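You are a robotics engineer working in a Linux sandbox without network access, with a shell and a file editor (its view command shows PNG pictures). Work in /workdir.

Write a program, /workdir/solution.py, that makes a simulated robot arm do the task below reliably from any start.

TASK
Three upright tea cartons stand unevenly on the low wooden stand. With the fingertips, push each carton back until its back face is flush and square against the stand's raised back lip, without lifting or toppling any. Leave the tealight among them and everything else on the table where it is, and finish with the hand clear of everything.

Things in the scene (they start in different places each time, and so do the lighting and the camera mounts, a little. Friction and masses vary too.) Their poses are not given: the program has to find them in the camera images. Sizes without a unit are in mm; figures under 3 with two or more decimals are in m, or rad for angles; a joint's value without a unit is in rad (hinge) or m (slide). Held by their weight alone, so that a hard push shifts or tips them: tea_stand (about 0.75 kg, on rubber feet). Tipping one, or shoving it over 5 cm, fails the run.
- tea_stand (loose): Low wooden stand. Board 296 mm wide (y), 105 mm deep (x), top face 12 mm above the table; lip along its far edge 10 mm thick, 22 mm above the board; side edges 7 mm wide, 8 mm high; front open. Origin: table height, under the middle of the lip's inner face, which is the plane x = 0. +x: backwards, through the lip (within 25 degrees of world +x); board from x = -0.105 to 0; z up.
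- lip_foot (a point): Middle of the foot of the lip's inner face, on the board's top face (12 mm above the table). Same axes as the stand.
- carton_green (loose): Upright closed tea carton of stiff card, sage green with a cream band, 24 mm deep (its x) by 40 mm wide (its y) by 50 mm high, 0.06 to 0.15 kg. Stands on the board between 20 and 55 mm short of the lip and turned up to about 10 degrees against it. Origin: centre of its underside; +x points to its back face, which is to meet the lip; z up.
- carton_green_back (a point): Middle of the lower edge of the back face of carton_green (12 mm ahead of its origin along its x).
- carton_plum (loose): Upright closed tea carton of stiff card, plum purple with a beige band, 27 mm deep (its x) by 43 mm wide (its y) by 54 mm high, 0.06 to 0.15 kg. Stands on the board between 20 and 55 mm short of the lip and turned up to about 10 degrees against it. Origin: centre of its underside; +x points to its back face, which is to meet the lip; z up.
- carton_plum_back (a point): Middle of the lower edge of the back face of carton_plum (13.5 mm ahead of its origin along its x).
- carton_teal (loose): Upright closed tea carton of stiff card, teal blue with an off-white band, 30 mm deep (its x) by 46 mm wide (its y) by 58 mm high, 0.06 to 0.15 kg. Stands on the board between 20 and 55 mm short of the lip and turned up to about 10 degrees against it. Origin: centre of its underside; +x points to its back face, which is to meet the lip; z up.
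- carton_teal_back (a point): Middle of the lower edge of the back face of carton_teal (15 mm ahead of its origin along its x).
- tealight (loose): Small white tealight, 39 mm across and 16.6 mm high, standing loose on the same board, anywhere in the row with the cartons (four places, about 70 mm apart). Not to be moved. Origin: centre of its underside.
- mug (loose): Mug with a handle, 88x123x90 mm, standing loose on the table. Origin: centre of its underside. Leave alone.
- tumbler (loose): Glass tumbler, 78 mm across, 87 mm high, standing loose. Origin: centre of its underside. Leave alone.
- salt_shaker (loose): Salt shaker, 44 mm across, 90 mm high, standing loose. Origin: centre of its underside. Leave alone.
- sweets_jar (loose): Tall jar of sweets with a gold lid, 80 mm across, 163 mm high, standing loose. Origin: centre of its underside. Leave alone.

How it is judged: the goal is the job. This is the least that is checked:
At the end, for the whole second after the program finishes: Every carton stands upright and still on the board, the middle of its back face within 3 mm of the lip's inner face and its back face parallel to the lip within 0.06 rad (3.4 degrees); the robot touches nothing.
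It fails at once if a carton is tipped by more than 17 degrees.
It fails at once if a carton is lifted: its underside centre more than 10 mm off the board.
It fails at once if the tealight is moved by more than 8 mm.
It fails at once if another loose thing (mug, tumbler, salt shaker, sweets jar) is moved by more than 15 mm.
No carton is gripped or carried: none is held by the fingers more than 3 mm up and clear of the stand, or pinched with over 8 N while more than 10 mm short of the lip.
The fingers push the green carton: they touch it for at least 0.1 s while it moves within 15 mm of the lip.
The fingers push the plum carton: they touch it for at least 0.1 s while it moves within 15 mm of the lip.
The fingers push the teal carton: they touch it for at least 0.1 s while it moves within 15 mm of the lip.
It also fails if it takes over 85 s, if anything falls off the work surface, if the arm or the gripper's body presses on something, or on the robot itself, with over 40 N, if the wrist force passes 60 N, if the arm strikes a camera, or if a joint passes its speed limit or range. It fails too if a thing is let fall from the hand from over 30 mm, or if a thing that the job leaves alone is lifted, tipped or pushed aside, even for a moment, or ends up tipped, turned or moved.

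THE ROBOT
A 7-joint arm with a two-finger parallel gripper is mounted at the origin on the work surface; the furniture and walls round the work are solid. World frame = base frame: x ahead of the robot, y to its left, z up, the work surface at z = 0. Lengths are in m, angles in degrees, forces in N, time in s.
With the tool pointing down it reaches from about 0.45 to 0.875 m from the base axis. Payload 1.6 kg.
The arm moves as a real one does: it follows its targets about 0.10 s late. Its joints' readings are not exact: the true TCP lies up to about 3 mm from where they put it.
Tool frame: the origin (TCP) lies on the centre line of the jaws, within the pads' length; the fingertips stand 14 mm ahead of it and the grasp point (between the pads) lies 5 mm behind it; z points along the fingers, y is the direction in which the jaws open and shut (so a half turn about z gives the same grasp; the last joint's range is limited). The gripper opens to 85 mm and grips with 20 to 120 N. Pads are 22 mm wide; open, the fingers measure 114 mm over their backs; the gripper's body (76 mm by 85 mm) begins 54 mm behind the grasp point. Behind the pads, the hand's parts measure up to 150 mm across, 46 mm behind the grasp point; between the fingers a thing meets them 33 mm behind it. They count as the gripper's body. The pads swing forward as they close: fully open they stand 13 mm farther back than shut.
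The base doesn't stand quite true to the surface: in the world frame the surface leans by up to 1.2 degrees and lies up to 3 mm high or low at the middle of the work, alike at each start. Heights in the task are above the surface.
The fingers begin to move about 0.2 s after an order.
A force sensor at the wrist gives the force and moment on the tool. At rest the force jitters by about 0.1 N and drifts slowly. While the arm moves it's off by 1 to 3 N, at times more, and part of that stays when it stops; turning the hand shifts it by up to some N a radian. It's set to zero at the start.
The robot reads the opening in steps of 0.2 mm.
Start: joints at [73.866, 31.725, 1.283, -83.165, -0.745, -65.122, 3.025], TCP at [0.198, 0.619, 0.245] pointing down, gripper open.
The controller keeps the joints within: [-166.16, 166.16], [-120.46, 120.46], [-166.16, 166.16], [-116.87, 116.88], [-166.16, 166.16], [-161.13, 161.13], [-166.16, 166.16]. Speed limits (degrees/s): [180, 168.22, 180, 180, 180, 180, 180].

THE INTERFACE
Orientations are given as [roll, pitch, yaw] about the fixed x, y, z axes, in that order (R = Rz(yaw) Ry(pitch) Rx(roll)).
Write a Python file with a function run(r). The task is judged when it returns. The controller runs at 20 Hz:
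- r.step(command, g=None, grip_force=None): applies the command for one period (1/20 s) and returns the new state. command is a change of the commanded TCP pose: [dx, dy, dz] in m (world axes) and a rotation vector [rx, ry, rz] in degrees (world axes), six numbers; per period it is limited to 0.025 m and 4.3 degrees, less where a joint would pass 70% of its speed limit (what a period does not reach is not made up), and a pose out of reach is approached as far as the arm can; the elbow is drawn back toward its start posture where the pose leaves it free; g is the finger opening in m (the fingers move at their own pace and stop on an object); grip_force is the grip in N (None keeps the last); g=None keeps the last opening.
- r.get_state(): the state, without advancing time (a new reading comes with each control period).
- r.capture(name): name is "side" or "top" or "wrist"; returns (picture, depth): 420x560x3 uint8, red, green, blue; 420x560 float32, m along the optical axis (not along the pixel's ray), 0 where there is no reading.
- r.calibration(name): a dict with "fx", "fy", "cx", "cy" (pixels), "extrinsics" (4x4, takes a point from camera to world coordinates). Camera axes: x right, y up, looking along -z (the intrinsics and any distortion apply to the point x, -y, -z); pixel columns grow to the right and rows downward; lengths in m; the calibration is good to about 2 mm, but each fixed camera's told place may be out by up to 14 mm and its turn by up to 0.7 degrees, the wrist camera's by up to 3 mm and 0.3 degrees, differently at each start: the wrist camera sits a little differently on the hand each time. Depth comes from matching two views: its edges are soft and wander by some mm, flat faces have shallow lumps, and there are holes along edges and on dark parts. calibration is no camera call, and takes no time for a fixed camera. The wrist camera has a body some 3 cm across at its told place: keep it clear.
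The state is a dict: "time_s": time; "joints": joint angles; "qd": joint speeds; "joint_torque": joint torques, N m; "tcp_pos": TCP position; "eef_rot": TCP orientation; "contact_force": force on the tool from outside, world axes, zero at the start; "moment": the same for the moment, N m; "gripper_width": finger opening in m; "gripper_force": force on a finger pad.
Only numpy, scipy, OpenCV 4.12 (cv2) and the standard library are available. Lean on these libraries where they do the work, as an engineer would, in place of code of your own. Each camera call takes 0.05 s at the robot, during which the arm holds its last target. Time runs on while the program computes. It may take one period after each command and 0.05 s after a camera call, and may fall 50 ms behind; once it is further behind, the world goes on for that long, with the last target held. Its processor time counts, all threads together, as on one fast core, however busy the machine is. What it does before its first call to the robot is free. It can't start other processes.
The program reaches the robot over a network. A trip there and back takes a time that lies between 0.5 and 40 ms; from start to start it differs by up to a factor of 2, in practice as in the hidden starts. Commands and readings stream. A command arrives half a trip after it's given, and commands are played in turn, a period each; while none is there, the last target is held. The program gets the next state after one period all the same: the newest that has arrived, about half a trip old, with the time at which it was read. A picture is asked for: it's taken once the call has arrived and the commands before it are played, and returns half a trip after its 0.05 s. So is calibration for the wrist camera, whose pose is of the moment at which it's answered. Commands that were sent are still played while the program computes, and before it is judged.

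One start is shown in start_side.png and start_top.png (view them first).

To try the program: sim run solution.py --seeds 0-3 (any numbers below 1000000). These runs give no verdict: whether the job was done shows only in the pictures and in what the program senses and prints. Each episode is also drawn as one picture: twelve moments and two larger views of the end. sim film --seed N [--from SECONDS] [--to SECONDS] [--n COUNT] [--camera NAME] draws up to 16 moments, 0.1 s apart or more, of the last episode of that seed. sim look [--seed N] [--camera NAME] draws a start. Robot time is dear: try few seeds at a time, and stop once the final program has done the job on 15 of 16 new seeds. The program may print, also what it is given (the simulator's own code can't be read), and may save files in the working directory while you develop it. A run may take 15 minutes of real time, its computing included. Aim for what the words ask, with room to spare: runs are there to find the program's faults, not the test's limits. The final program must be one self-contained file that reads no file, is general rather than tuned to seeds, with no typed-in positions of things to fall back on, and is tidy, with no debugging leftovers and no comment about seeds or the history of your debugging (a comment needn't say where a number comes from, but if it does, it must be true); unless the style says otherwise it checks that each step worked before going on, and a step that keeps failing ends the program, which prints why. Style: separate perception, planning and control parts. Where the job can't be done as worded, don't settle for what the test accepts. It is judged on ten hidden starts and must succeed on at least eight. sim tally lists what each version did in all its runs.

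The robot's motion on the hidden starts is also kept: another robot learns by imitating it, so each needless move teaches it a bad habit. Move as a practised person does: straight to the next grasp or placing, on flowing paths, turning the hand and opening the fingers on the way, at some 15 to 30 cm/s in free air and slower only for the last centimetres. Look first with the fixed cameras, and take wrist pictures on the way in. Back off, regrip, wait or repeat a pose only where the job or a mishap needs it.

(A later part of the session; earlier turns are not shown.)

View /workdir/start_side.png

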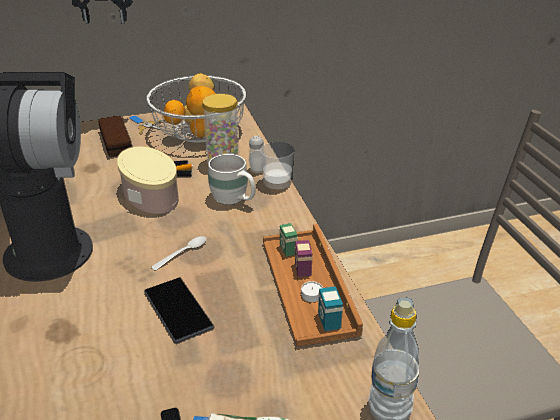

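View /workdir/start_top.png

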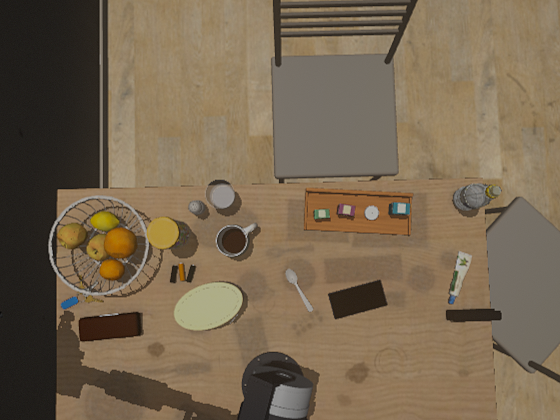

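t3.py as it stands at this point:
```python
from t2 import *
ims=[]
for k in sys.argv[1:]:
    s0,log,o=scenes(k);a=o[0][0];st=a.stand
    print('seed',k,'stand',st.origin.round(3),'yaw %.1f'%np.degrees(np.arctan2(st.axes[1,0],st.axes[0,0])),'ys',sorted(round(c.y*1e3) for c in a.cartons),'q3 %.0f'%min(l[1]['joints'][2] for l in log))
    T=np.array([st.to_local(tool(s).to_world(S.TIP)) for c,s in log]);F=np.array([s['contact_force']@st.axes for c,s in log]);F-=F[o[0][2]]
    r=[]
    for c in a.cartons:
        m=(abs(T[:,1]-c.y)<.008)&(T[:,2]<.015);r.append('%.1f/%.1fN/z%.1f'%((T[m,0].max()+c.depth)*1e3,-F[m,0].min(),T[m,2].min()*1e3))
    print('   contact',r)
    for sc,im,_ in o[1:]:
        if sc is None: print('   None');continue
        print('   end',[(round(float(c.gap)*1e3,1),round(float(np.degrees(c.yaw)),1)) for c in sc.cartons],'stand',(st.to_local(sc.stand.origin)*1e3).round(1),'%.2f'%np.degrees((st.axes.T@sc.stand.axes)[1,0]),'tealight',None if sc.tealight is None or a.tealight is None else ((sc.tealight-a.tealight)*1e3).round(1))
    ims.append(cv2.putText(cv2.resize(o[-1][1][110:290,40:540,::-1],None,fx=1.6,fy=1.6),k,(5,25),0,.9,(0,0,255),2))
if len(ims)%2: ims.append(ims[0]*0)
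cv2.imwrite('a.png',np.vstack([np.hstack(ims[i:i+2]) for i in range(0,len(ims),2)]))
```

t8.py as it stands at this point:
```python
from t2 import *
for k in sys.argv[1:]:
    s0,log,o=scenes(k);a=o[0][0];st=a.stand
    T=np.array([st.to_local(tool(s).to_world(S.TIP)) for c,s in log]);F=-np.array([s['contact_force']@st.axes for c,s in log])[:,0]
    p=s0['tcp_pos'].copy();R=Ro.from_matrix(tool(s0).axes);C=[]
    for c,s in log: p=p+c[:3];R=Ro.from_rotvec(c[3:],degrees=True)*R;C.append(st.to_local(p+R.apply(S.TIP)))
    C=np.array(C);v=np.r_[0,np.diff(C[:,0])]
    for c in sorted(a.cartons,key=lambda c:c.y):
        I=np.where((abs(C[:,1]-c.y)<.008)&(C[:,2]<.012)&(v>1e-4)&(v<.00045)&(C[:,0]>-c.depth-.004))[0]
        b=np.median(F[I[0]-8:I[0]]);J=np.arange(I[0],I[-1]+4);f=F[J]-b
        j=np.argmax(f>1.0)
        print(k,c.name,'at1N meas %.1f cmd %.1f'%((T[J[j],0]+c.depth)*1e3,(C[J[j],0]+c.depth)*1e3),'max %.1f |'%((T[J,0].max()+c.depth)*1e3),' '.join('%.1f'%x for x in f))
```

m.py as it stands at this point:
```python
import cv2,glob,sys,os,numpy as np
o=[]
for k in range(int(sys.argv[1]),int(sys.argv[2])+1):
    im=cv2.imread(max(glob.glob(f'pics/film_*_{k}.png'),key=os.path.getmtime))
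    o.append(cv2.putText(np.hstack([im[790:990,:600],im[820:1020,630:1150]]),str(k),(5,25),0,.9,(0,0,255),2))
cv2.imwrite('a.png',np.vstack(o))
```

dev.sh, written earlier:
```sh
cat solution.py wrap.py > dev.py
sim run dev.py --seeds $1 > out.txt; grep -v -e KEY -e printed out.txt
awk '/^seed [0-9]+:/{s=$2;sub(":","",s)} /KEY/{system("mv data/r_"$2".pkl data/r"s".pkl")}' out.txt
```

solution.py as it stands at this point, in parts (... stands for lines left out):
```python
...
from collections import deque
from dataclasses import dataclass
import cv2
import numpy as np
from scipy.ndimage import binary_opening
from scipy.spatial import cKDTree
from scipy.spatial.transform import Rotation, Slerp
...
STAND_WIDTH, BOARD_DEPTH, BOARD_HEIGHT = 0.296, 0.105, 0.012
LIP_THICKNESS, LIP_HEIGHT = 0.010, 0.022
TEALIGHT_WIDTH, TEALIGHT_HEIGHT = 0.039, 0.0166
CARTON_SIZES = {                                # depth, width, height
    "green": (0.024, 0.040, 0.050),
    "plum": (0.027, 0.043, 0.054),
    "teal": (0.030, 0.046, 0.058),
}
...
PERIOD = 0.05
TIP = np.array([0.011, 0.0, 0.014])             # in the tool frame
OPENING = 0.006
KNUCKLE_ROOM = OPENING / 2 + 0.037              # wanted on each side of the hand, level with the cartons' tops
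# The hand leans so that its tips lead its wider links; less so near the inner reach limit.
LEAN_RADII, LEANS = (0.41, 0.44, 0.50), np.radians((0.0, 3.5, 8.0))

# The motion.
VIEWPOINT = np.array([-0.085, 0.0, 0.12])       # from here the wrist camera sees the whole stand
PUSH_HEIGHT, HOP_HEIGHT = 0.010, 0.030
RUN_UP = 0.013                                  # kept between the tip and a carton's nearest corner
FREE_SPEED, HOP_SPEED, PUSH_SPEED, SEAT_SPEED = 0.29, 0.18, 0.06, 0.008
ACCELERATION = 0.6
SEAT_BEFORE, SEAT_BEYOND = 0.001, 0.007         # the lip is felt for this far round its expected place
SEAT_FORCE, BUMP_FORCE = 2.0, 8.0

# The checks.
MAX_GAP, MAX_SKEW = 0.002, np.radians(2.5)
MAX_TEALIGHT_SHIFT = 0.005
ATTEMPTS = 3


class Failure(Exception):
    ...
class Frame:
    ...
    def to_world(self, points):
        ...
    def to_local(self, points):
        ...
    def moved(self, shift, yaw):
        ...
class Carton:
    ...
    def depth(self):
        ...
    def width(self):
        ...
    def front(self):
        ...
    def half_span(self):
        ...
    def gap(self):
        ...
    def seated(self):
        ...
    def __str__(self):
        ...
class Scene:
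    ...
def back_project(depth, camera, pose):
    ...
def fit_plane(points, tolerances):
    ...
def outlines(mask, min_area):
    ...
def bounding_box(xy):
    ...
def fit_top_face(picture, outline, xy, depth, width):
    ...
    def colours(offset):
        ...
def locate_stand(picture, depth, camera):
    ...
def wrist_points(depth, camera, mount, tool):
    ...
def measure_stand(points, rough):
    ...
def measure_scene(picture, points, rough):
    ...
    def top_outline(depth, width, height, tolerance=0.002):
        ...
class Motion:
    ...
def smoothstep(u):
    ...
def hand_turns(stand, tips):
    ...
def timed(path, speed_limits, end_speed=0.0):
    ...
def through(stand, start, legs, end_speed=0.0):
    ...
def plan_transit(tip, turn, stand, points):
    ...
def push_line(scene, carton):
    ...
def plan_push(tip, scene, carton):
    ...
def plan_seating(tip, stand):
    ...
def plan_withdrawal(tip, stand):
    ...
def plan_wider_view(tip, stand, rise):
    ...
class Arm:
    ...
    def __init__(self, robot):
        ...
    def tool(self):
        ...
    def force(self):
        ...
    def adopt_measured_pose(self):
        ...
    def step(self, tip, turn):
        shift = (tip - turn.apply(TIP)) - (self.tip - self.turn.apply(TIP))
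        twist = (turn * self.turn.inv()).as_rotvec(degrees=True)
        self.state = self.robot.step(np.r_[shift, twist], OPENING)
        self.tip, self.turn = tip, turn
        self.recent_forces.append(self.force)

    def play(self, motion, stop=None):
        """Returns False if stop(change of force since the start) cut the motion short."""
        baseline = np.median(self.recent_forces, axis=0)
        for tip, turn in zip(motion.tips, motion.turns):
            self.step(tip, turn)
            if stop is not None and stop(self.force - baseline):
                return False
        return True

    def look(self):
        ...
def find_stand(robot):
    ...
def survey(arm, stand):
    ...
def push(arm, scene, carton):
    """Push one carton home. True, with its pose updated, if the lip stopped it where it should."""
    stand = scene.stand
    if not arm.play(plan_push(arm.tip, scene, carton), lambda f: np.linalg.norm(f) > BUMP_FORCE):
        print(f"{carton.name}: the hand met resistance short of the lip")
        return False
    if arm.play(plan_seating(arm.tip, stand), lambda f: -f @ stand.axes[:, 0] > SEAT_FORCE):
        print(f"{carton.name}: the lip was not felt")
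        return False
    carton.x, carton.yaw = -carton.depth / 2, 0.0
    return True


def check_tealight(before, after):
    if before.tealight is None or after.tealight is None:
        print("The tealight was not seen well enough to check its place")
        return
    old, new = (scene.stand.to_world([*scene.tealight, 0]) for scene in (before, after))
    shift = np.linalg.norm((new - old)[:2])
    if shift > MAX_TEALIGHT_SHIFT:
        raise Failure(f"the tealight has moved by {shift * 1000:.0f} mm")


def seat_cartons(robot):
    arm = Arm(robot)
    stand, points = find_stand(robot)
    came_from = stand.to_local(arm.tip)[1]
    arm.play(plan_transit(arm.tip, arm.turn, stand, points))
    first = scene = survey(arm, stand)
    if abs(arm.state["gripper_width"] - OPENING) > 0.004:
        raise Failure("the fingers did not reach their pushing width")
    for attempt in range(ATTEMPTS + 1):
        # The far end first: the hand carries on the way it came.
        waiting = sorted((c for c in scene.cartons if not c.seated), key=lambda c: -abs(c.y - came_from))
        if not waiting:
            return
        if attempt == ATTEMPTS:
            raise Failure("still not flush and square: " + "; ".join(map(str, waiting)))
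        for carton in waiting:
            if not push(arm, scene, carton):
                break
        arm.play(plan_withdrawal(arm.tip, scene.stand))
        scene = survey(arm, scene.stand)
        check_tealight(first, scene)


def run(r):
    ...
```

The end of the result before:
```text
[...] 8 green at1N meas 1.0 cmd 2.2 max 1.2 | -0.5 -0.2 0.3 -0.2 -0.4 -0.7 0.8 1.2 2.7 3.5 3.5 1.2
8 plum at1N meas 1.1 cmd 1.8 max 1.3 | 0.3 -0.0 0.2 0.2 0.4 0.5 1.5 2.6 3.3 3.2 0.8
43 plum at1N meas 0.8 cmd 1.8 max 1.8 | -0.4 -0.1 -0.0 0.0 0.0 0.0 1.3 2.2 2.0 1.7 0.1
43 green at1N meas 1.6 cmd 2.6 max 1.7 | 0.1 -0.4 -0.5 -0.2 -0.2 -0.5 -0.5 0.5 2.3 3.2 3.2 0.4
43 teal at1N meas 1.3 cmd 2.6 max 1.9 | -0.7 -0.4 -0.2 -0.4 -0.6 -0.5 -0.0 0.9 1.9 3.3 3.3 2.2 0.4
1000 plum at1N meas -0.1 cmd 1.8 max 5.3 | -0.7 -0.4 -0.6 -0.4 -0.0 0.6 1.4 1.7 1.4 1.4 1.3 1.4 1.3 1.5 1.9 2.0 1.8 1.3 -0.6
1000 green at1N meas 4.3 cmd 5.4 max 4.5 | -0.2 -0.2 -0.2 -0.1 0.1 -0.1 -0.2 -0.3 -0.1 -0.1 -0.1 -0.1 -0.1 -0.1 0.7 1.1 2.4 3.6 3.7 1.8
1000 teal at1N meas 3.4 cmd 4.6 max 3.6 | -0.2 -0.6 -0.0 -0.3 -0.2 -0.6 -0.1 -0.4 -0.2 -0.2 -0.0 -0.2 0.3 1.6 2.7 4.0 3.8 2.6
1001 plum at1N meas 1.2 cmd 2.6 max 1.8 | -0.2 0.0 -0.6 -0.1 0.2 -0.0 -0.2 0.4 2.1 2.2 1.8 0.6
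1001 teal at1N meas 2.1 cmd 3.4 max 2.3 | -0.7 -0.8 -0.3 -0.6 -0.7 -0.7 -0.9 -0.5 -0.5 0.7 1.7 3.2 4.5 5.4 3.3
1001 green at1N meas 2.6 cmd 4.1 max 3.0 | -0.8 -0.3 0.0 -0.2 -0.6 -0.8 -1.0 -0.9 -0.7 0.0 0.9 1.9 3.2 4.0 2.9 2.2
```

```bash
cd /workdir; python3 - <<'E'
s=open('solution.py').read()
s=s.replace("0.29, 0.18, 0.06, 0.008","0.29, 0.18, 0.06, 0.007").replace("0.001, 0.007         #","0.001, 0.005         #")
s=s.replace("SEAT_FORCE, BUMP_FORCE = 2.0, 8.0\n","""SEAT_FORCE = 1.1                                # above sliding friction; little more would slide the stand
EASE_OFF = 0.0012
BUMP_FORCE = 8.0
""")
s=s.replace('''    def play(self, motion, stop=None):
        """Returns False if stop(change of force since the start) cut the motion short."""
''','''    def play(self, motion, stop=None, grace=0):
        """Returns False if stop(change of force since the start) cut the motion short.

        The first `grace` periods, in which an earlier contact dies away, are not watched.
        """
''').replace("for tip, turn in zip(motion.tips, motion.turns):","for i, (tip, turn) in enumerate(zip(motion.tips, motion.turns)):").replace("if stop is not None and stop(","if stop is not None and i >= grace and stop(")
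s=s.replace("> BUMP_FORCE):","> BUMP_FORCE, grace=4):")
s=s.replace("    carton.x, carton.yaw = -carton","    arm.step(arm.tip - EASE_OFF * stand.axes[:, 0], arm.turn)\n    carton.x, carton.yaw = -carton")
open('solution.py','w').write(s)
E
bash dev.sh 1000-1001; bash dev.sh 43; python3 t3.py 1000 1001 43; python3 t8.py 1000 1001 43
```

View /workdir/a.png

```text
seed 1000: ran (13.91 s, 0.05 s of it while the program computed)
  peaks (forces smoothed over 0.04 s; joint_speed as a share of its limit): {'wrist_N': 4.32, 'joint_speed': 0.23}
    Seen: green: gap 44.9 mm, skew 4.9 deg; plum: gap 42.9 mm, skew -5.6 deg; teal: gap 32.4 mm, skew -3.4 deg
    Seen: green: gap 0.3 mm, skew -0.4 deg; plum: gap 0.8 mm, skew -0.9 deg; teal: gap 0.1 mm, skew 0.4 deg
    Done: all three cartons are flush and square against the lip.
seed 1001: ran (15.01 s)
  peaks (forces smoothed over 0.04 s; joint_speed as a share of its limit): {'wrist_N': 6.31, 'joint_speed': 0.25}
    Seen: green: gap 47.6 mm, skew -6.5 deg; plum: gap 39.2 mm, skew 8.3 deg; teal: gap 26.9 mm, skew -5.2 deg
    Seen: green: gap 0.3 mm, skew -0.4 deg; plum: gap 0.7 mm, skew -0.2 deg; teal: gap 0.4 mm, skew -0.1 deg
    Done: all three cartons are flush and square against the lip.
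seed 1000 drawn, picture: /workdir/pics/film_30_1000.png
seed 1001 drawn, picture: /workdir/pics/film_30_1001.png
2 run
seed 43: ran (14.49 s)
  peaks (forces smoothed over 0.04 s; joint_speed as a share of its limit): {'wrist_N': 3.33, 'joint_speed': 0.24}
    Seen: green: gap 42.4 mm, skew -4.0 deg; plum: gap 40.6 mm, skew 6.6 deg; teal: gap 31.4 mm, skew -8.8 deg
    Seen: green: gap 0.4 mm, skew -0.6 deg; plum: gap 0.8 mm, skew -0.4 deg; teal: gap -0.0 mm, skew 0.1 deg
    Done: all three cartons are flush and square against the lip.
seed 43 drawn, picture: /workdir/pics/film_31_43.png
1 run
seed 1000 stand [ 0.51  -0.245  0.011] yaw -17.3 ys [-103, -31, 38] q3 -39
   contact ['0.9/3.9N/z10.5', '0.6/3.0N/z10.5', '1.1/3.7N/z10.5']
   end [(0.3, -0.4), (0.8, -0.9), (0.1, 0.4)] stand [ 0.7 -0.5  0.4] 0.37 tealight [-0.5  0. ]
seed 1001 stand [ 0.51  -0.309  0.009] yaw -6.8 ys [-102, -37, 101] q3 -34
   contact ['2.4/3.1N/z10.5', '1.5/3.3N/z9.8', '1.8/4.8N/z10.6']
   end [(0.3, -0.4), (0.7, -0.2), (0.4, -0.1)] stand [ 1.  -0.9  0.9] 0.11 tealight [-0.7 -0.3]
seed 43 stand [ 0.511 -0.307  0.01 ] yaw -7.3 ys [-101, -36, 103] q3 -32
   contact ['1.0/3.2N/z10.7', '1.0/2.6N/z9.8', '1.0/2.3N/z10.5']
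   end [(0.4, -0.6), (0.8, -0.4), (-0.0, 0.1)] stand [ 0.5 -0.4  0.5] 0.11 tealight [-1.7 -0.6]
1000 plum at1N meas -0.1 cmd 1.8 max 0.6 | -0.7 -0.4 -0.6 -0.4 -0.3 0.2 0.9 1.8 1.4 1.4 1.0
1000 green at1N meas 0.8 cmd 2.1 max 0.9 | -0.4 -0.0 0.0 0.1 0.2 -0.1 -0.1 1.0 2.1 3.4 3.1 2.7
1000 teal at1N meas 1.0 cmd 1.8 max 1.1 | -0.5 -0.4 0.2 0.0 -0.1 0.1 -0.2 1.0 1.2 2.7 2.5 2.0
1001 plum at1N meas 1.2 cmd 2.2 max 1.5 | -0.1 0.1 -0.6 0.0 0.3 0.1 -0.2 0.7 2.3 2.5 1.7 0.5
1001 teal at1N meas 1.7 cmd 2.9 max 1.8 | -0.8 -0.5 -0.4 -0.5 -0.8 -0.8 -0.4 -0.5 -0.5 0.7 1.7 2.8 3.7 2.6
1001 green at1N meas 2.4 cmd 3.6 max 2.4 | -0.6 -0.3 0.1 -0.2 -0.5 -0.3 -0.5 -0.7 -0.6 -0.5 -0.2 0.4 1.4 2.2 2.0 1.7
43 plum at1N meas 0.8 cmd 1.5 max 1.0 | -0.4 -0.1 0.0 0.0 -0.0 -0.0 1.4 1.9 1.3 0.2
43 green at1N meas 1.0 cmd 1.8 max 1.0 | 0.1 -0.4 -0.5 -0.2 -0.2 -0.5 -0.4 1.9 2.5 2.7 0.9
43 teal at1N meas 1.0 cmd 1.8 max 1.0 | -0.5 -0.5 -0.2 -0.1 -0.4 -0.5 -0.5 1.1 1.4 1.2 0.4
```

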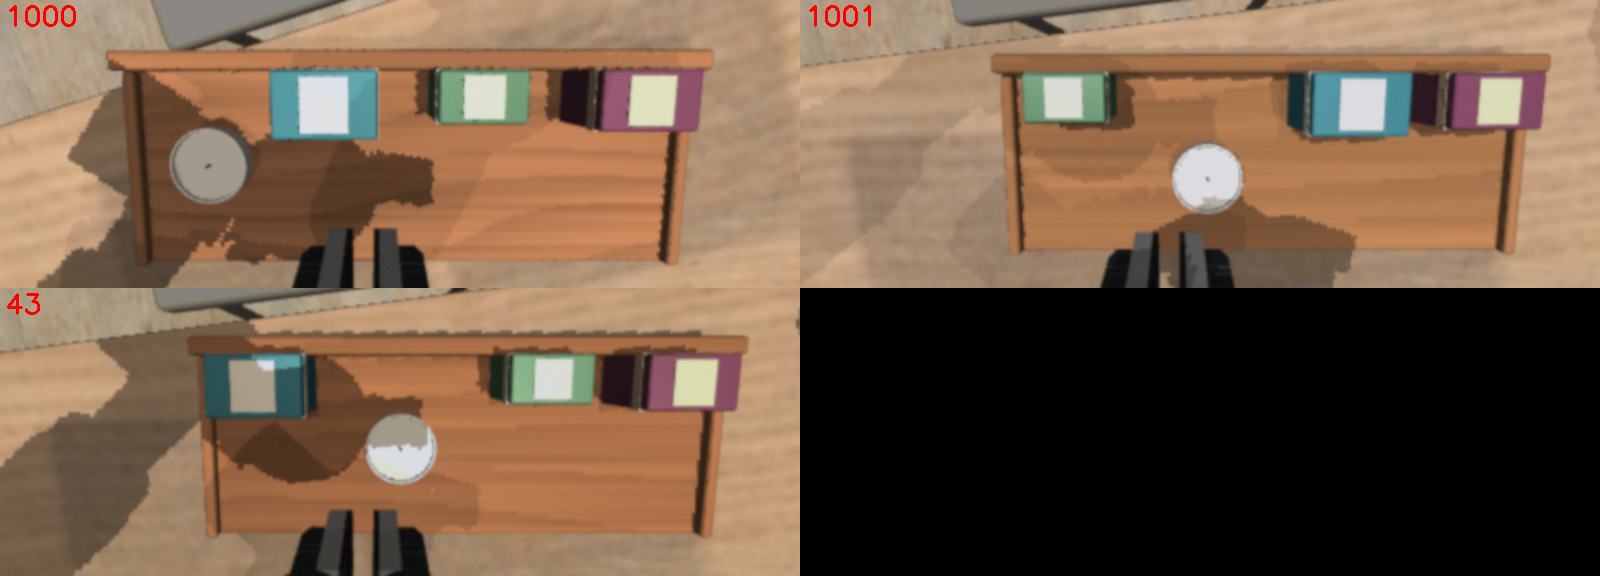

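```bash
cd /workdir; python3 - <<'E'
s=open('solution.py').read()
s=s.replace('''def check_tealight(before, after):
''','''def check_undisturbed(before, after):
    """Report how far stand and tealight have shifted; a moved tealight fails the job."""
    slide = before.stand.to_local(after.stand.origin)[0]
    twist = np.arcsin(before.stand.axes[:, 1] @ after.stand.axes[:, 0])
    print(f"Stand: shift {slide * 1000:.1f} mm, turn {np.degrees(twist):.1f} deg")
''').replace("check_tealight(first","check_undisturbed(first")
s=s.replace('''    if shift > MAX_TEALIGHT_SHIFT:
        raise Failure(f"the tealight has moved by {shift * 1000:.0f} mm")''','''    print(f"Tealight: shift {shift * 1000:.1f} mm")
    if shift > MAX_TEALIGHT_SHIFT:
        raise Failure("the tealight has moved")''')
open('solution.py','w').write(s)
E
for s in 2000-2003 2004-2007; do sim run solution.py --seeds $s | grep -v -e printed -e drawn | sed 's/peaks (.*limit)//'; done; python3 m.py 2000 2007
```

View /workdir/a.png

```text
seed 2000: ran (14.15 s)
  : {'wrist_N': 4.87, 'joint_speed': 0.23}
    Seen: green: gap 32.9 mm, skew -1.2 deg; plum: gap 38.5 mm, skew 0.4 deg; teal: gap 32.8 mm, skew -2.0 deg
    Seen: green: gap 0.3 mm, skew 0.1 deg; plum: gap -0.1 mm, skew -0.6 deg; teal: gap 0.3 mm, skew -0.1 deg
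    Stand: shift 0.4 mm, turn -0.2 deg
    Tealight: shift 0.8 mm
    Done: all three cartons are flush and square against the lip.
seed 2001: ran (14.7 s)
  : {'wrist_N': 4.69, 'joint_speed': 0.24}
    Seen: green: gap 47.5 mm, skew 5.5 deg; plum: gap 37.4 mm, skew -1.1 deg; teal: gap 34.8 mm, skew -4.2 deg
    Seen: green: gap 0.5 mm, skew 1.1 deg; plum: gap 0.5 mm, skew -0.1 deg; teal: gap 0.8 mm, skew 0.7 deg
    Stand: shift 0.3 mm, turn 0.0 deg
    Tealight: shift 1.3 mm
    Done: all three cartons are flush and square against the lip.
seed 2002: ran (14.08 s)
  : {'wrist_N': 4.1, 'joint_speed': 0.24}
    Seen: green: gap 37.8 mm, skew -5.6 deg; plum: gap 30.2 mm, skew -8.1 deg; teal: gap 23.2 mm, skew -6.6 deg
    Seen: green: gap 0.4 mm, skew -0.0 deg; plum: gap 0.4 mm, skew 0.4 deg; teal: gap 0.3 mm, skew 0.5 deg
    Stand: shift 0.6 mm, turn -0.1 deg
    Tealight: shift 1.2 mm
    Done: all three cartons are flush and square against the lip.
seed 2003: ran (14.41 s)
  : {'wrist_N': 3.31, 'joint_speed': 0.24}
    Seen: green: gap 48.9 mm, skew -4.4 deg; plum: gap 22.6 mm, skew -6.8 deg; teal: gap 39.6 mm, skew -2.2 deg
    Seen: green: gap -0.1 mm, skew -0.2 deg; plum: gap 0.5 mm, skew -0.8 deg; teal: gap 0.5 mm, skew 0.5 deg
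    Stand: shift 1.0 mm, turn -0.0 deg
    Tealight: shift 1.1 mm
    Done: all three cartons are flush and square against the lip.
4 run
seed 2004: ran (13.9 s)
  : {'wrist_N': 3.87, 'joint_speed': 0.21}
    Seen: green: gap 35.5 mm, skew 0.9 deg; plum: gap 38.6 mm, skew 3.3 deg; teal: gap 41.9 mm, skew 5.0 deg
    Seen: green: gap 0.5 mm, skew -0.7 deg; plum: gap 0.5 mm, skew 0.2 deg; teal: gap 0.5 mm, skew -0.7 deg
    Stand: shift 0.5 mm, turn -0.0 deg
    Tealight: shift 0.7 mm
    Done: all three cartons are flush and square against the lip.
seed 2005: ran (15.08 s)
  : {'wrist_N': 3.34, 'joint_speed': 0.23}
    Seen: green: gap 49.3 mm, skew 2.8 deg; plum: gap 47.9 mm, skew -1.5 deg; teal: gap 41.6 mm, skew 3.5 deg
    Seen: green: gap 0.1 mm, skew -0.2 deg; plum: gap 0.2 mm, skew -0.2 deg; teal: gap 0.7 mm, skew 0.4 deg
    Stand: shift 0.7 mm, turn 0.1 deg
    Tealight: shift 0.6 mm
    Done: all three cartons are flush and square against the lip.
seed 2006: ran (14.11 s)
  : {'wrist_N': 3.43, 'joint_speed': 0.2}
    Seen: green: gap 41.8 mm, skew -2.0 deg; plum: gap 25.0 mm, skew -7.6 deg; teal: gap 22.3 mm, skew -8.6 deg
    Seen: green: gap 0.0 mm, skew 0.2 deg; plum: gap -0.1 mm, skew -0.3 deg; teal: gap -0.1 mm, skew 0.2 deg
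    Stand: shift -0.0 mm, turn -0.1 deg
    Tealight: shift 2.2 mm
    Done: all three cartons are flush and square against the lip.
seed 2007: ran (13.4 s)
  : {'wrist_N': 4.51, 'joint_speed': 0.21}
    Seen: green: gap 41.7 mm, skew -6.3 deg; plum: gap 30.5 mm, skew -5.6 deg; teal: gap 22.7 mm, skew -3.8 deg
    Seen: green: gap 0.1 mm, skew -0.1 deg; plum: gap 0.2 mm, skew 0.2 deg; teal: gap 0.3 mm, skew -0.0 deg
    Stand: shift 0.1 mm, turn -0.1 deg
    Tealight: shift 1.4 mm
    Done: all three cartons are flush and square against the lip.
4 run
```

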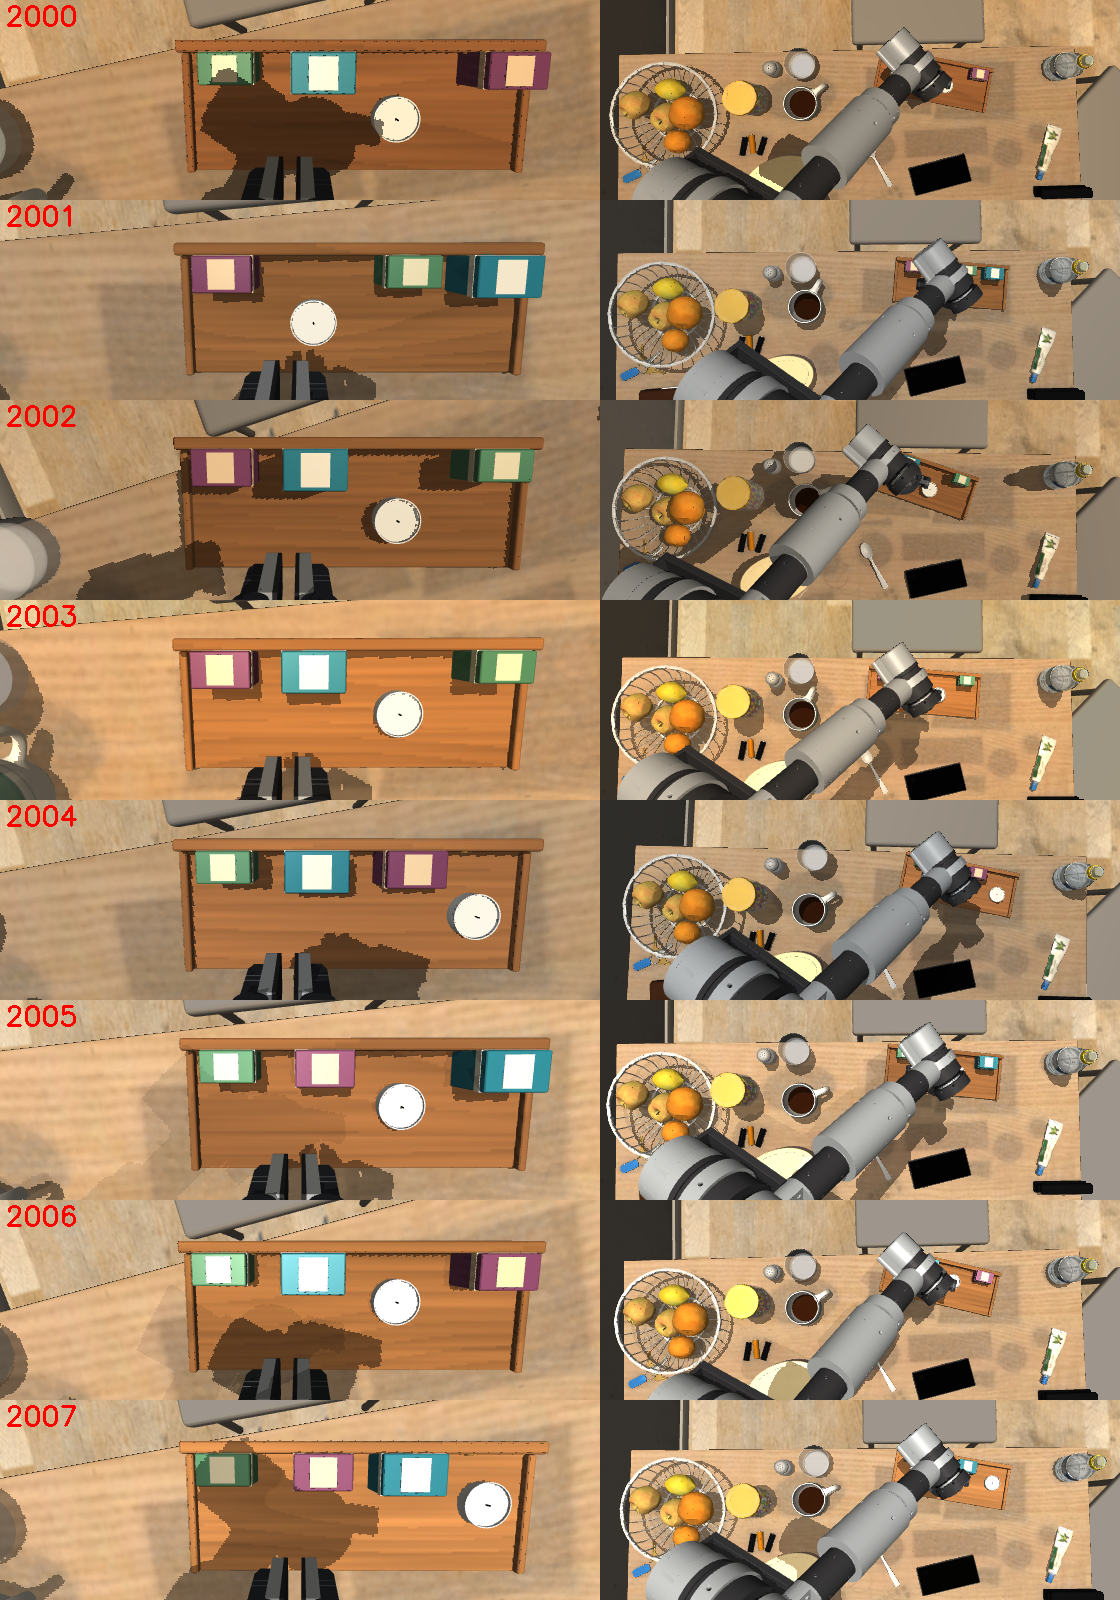

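```bash
cd /workdir; for s in 2008-2011 2012-2015; do sim run solution.py --seeds $s | grep -v -e printed -e drawn | sed 's/peaks (.*limit)//'; done; python3 m.py 2008 2015; cp $(sim film --seed 2002 --from 1.5 --to 13.5 --n 16 --camera wrist | awk '{print $2}') c.png; sim tally
```

View /workdir/a.png

View /workdir/c.png

```text
seed 2008: ran (15.03 s)
  : {'wrist_N': 5.54, 'joint_speed': 0.2}
    Seen: green: gap 43.0 mm, skew 7.6 deg; plum: gap 39.9 mm, skew -7.6 deg; teal: gap 32.4 mm, skew 7.1 deg
    Seen: green: gap 0.1 mm, skew 0.1 deg; plum: gap 0.2 mm, skew -0.8 deg; teal: gap 0.4 mm, skew -0.5 deg
    Stand: shift 1.0 mm, turn 0.0 deg
    Tealight: shift 0.2 mm
    Done: all three cartons are flush and square against the lip.
seed 2009: ran (13.85 s)
  : {'wrist_N': 3.52, 'joint_speed': 0.25}
    Seen: green: gap 34.0 mm, skew -3.8 deg; plum: gap 29.3 mm, skew -4.6 deg; teal: gap 44.9 mm, skew 5.0 deg
    Seen: green: gap 0.1 mm, skew -0.6 deg; plum: gap 0.1 mm, skew -0.2 deg; teal: gap 0.1 mm, skew -0.5 deg
    Stand: shift 0.5 mm, turn 0.0 deg
    Tealight: shift 0.7 mm
    Done: all three cartons are flush and square against the lip.
seed 2010: ran (13.7 s)
  : {'wrist_N': 3.76, 'joint_speed': 0.25}
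    Seen: green: gap 44.4 mm, skew 6.1 deg; plum: gap 26.8 mm, skew -4.5 deg; teal: gap 40.3 mm, skew -7.2 deg
    Seen: green: gap 0.4 mm, skew 0.2 deg; plum: gap 0.6 mm, skew -0.6 deg; teal: gap 0.6 mm, skew -0.3 deg
    Stand: shift 0.9 mm, turn 0.0 deg
    Tealight: shift 0.3 mm
    Done: all three cartons are flush and square against the lip.
seed 2011: ran (14.3 s)
  : {'wrist_N': 4.61, 'joint_speed': 0.2}
    Seen: green: gap 25.3 mm, skew 6.8 deg; plum: gap 24.3 mm, skew -2.1 deg; teal: gap 45.3 mm, skew -7.4 deg
    Seen: green: gap 0.4 mm, skew 0.1 deg; plum: gap 0.9 mm, skew -0.2 deg; teal: gap 0.2 mm, skew 0.2 deg
    Stand: shift 0.9 mm, turn 0.1 deg
    Tealight: shift 1.7 mm
    Done: all three cartons are flush and square against the lip.
4 run
seed 2012: ran (14.15 s)
  : {'wrist_N': 3.48, 'joint_speed': 0.2}
    Seen: green: gap 47.5 mm, skew -1.5 deg; plum: gap 26.2 mm, skew -2.9 deg; teal: gap 35.2 mm, skew 0.5 deg
    Seen: green: gap 0.5 mm, skew 0.3 deg; plum: gap 0.4 mm, skew -0.8 deg; teal: gap 0.5 mm, skew 0.0 deg
    Stand: shift 0.5 mm, turn -0.1 deg
    Tealight: shift 1.0 mm
    Done: all three cartons are flush and square against the lip.
seed 2013: ran (14.21 s)
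  : {'wrist_N': 3.36, 'joint_speed': 0.21}
    Seen: green: gap 28.0 mm, skew 7.4 deg; plum: gap 24.2 mm, skew -0.8 deg; teal: gap 31.4 mm, skew 7.0 deg
    Seen: green: gap 0.2 mm, skew -0.7 deg; plum: gap 0.1 mm, skew 0.6 deg; teal: gap 0.4 mm, skew 0.3 deg
    Stand: shift 0.8 mm, turn 0.1 deg
    Tealight: shift 1.5 mm
    Done: all three cartons are flush and square against the lip.
seed 2014: ran (13.7 s)
  : {'wrist_N': 4.89, 'joint_speed': 0.21}
    Seen: green: gap 32.4 mm, skew 4.1 deg; plum: gap 45.6 mm, skew 5.6 deg; teal: gap 38.2 mm, skew 1.2 deg
    Seen: green: gap 0.2 mm, skew -0.4 deg; plum: gap 0.5 mm, skew 0.2 deg; teal: gap 0.7 mm, skew -0.9 deg
    Stand: shift 0.7 mm, turn 0.1 deg
    Tealight: shift 0.2 mm
    Done: all three cartons are flush and square against the lip.
seed 2015: ran (14.41 s)
  : {'wrist_N': 4.94, 'joint_speed': 0.2}
    Seen: green: gap 42.1 mm, skew 6.0 deg; plum: gap 47.9 mm, skew 6.6 deg; teal: gap 42.3 mm, skew 2.5 deg
    Seen: green: gap 0.3 mm, skew 0.5 deg; plum: gap -0.2 mm, skew -0.0 deg; teal: gap 0.3 mm, skew 0.1 deg
    Stand: shift 0.3 mm, turn -0.2 deg
    Tealight: shift 1.3 mm
    Done: all three cartons are flush and square against the lip.
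4 run
version 1, probe.py: 6 runs, on seeds 0-5; peak wrist force 0 N, highest fall 0 mm, largest shift of a thing to be left alone 0 mm
version 2, probe2.py: 1 runs, on seeds 0; peak wrist force 1 N, highest fall 0 mm, largest shift of a thing to be left alone 0 mm
version 3, dev.py: 2 runs, on seeds 0-1; peak wrist force 5 N, highest fall 0 mm, largest shift of a thing to be left alone 0 mm
version 4, dev.py: 4 runs, on seeds 2-5; peak wrist force 6 N, highest fall 0 mm, largest shift of a thing to be left alone 1 mm
version 5, dev.py: 4 runs, on seeds 8,34-35,43; peak wrist force 7 N, highest fall 0 mm, largest shift of a thing to be left alone 1 mm
version 6, fault.py: 1 runs, on seeds 3; peak wrist force 6 N, highest fall 0 mm, largest shift of a thing to be left alone 0 mm
version 7, solution.py: 8 runs, on seeds 1000-1007; peak wrist force 8 N, highest fall 0 mm, largest shift of a thing to be left alone 2 mm
version 8, dev.py: 2 runs, on seeds 1000-1001; peak wrist force 8 N, highest fall 0 mm, largest shift of a thing to be left alone 2 mm
version 9, dev.py: 3 runs, on seeds 43,1000-1001; peak wrist force 6 N, highest fall 0 mm, largest shift of a thing to be left alone 0 mm
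version 10, solution.py as it stands: 16 runs, on seeds 2000-2015; peak wrist force 6 N, highest fall 0 mm, largest shift of a thing to be left alone 1 mm
```

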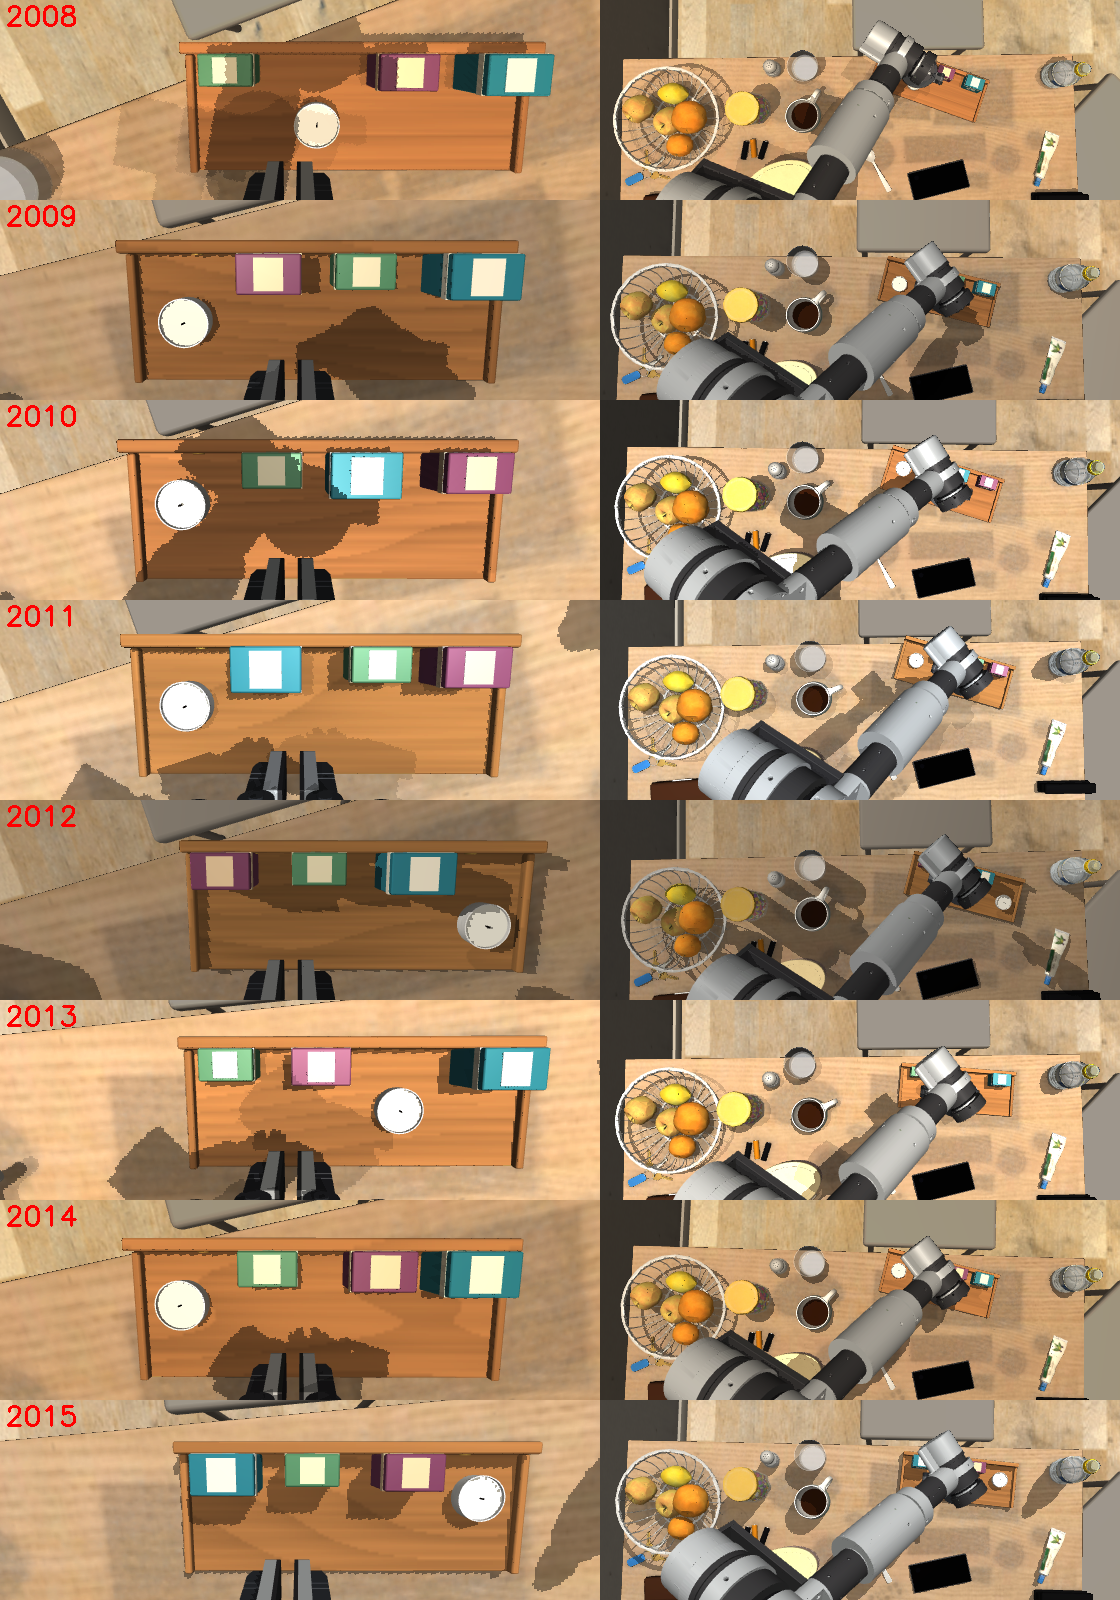

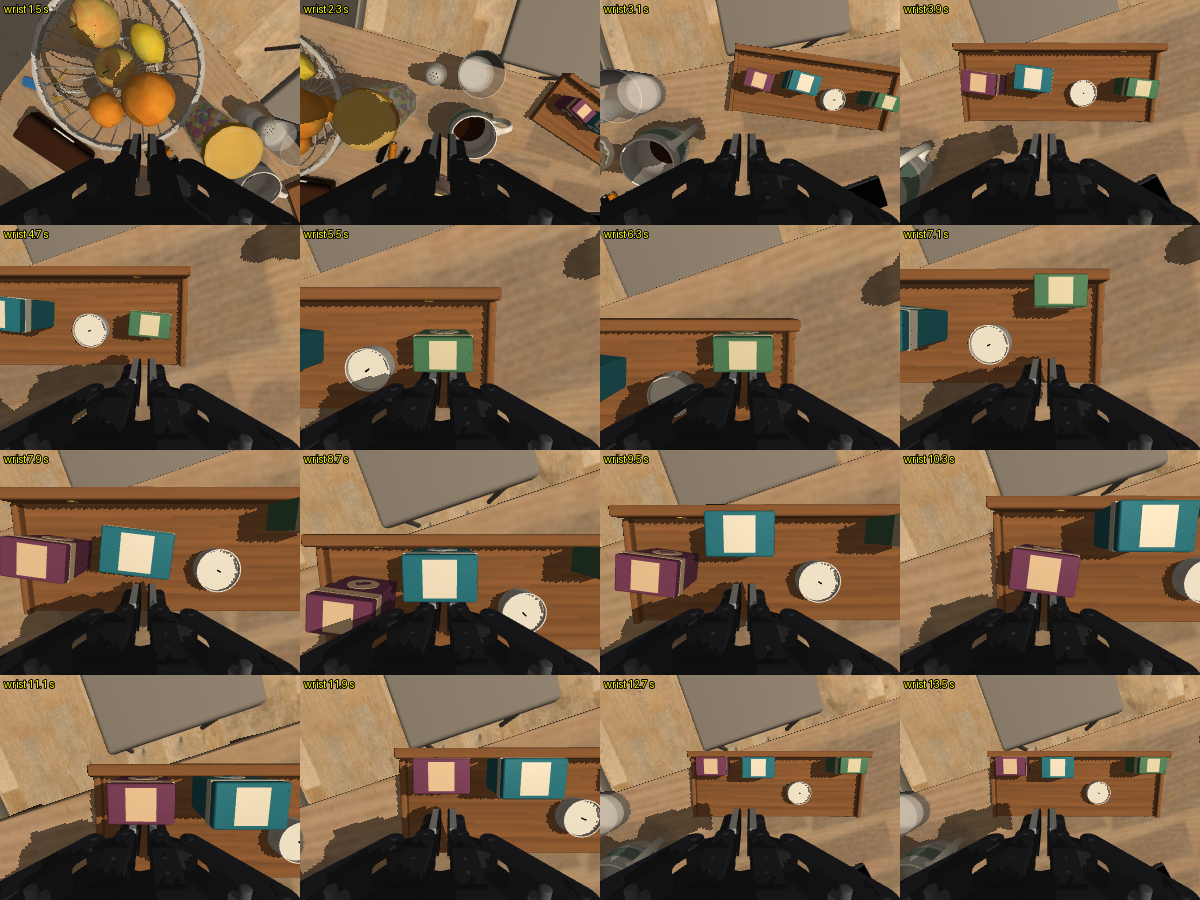

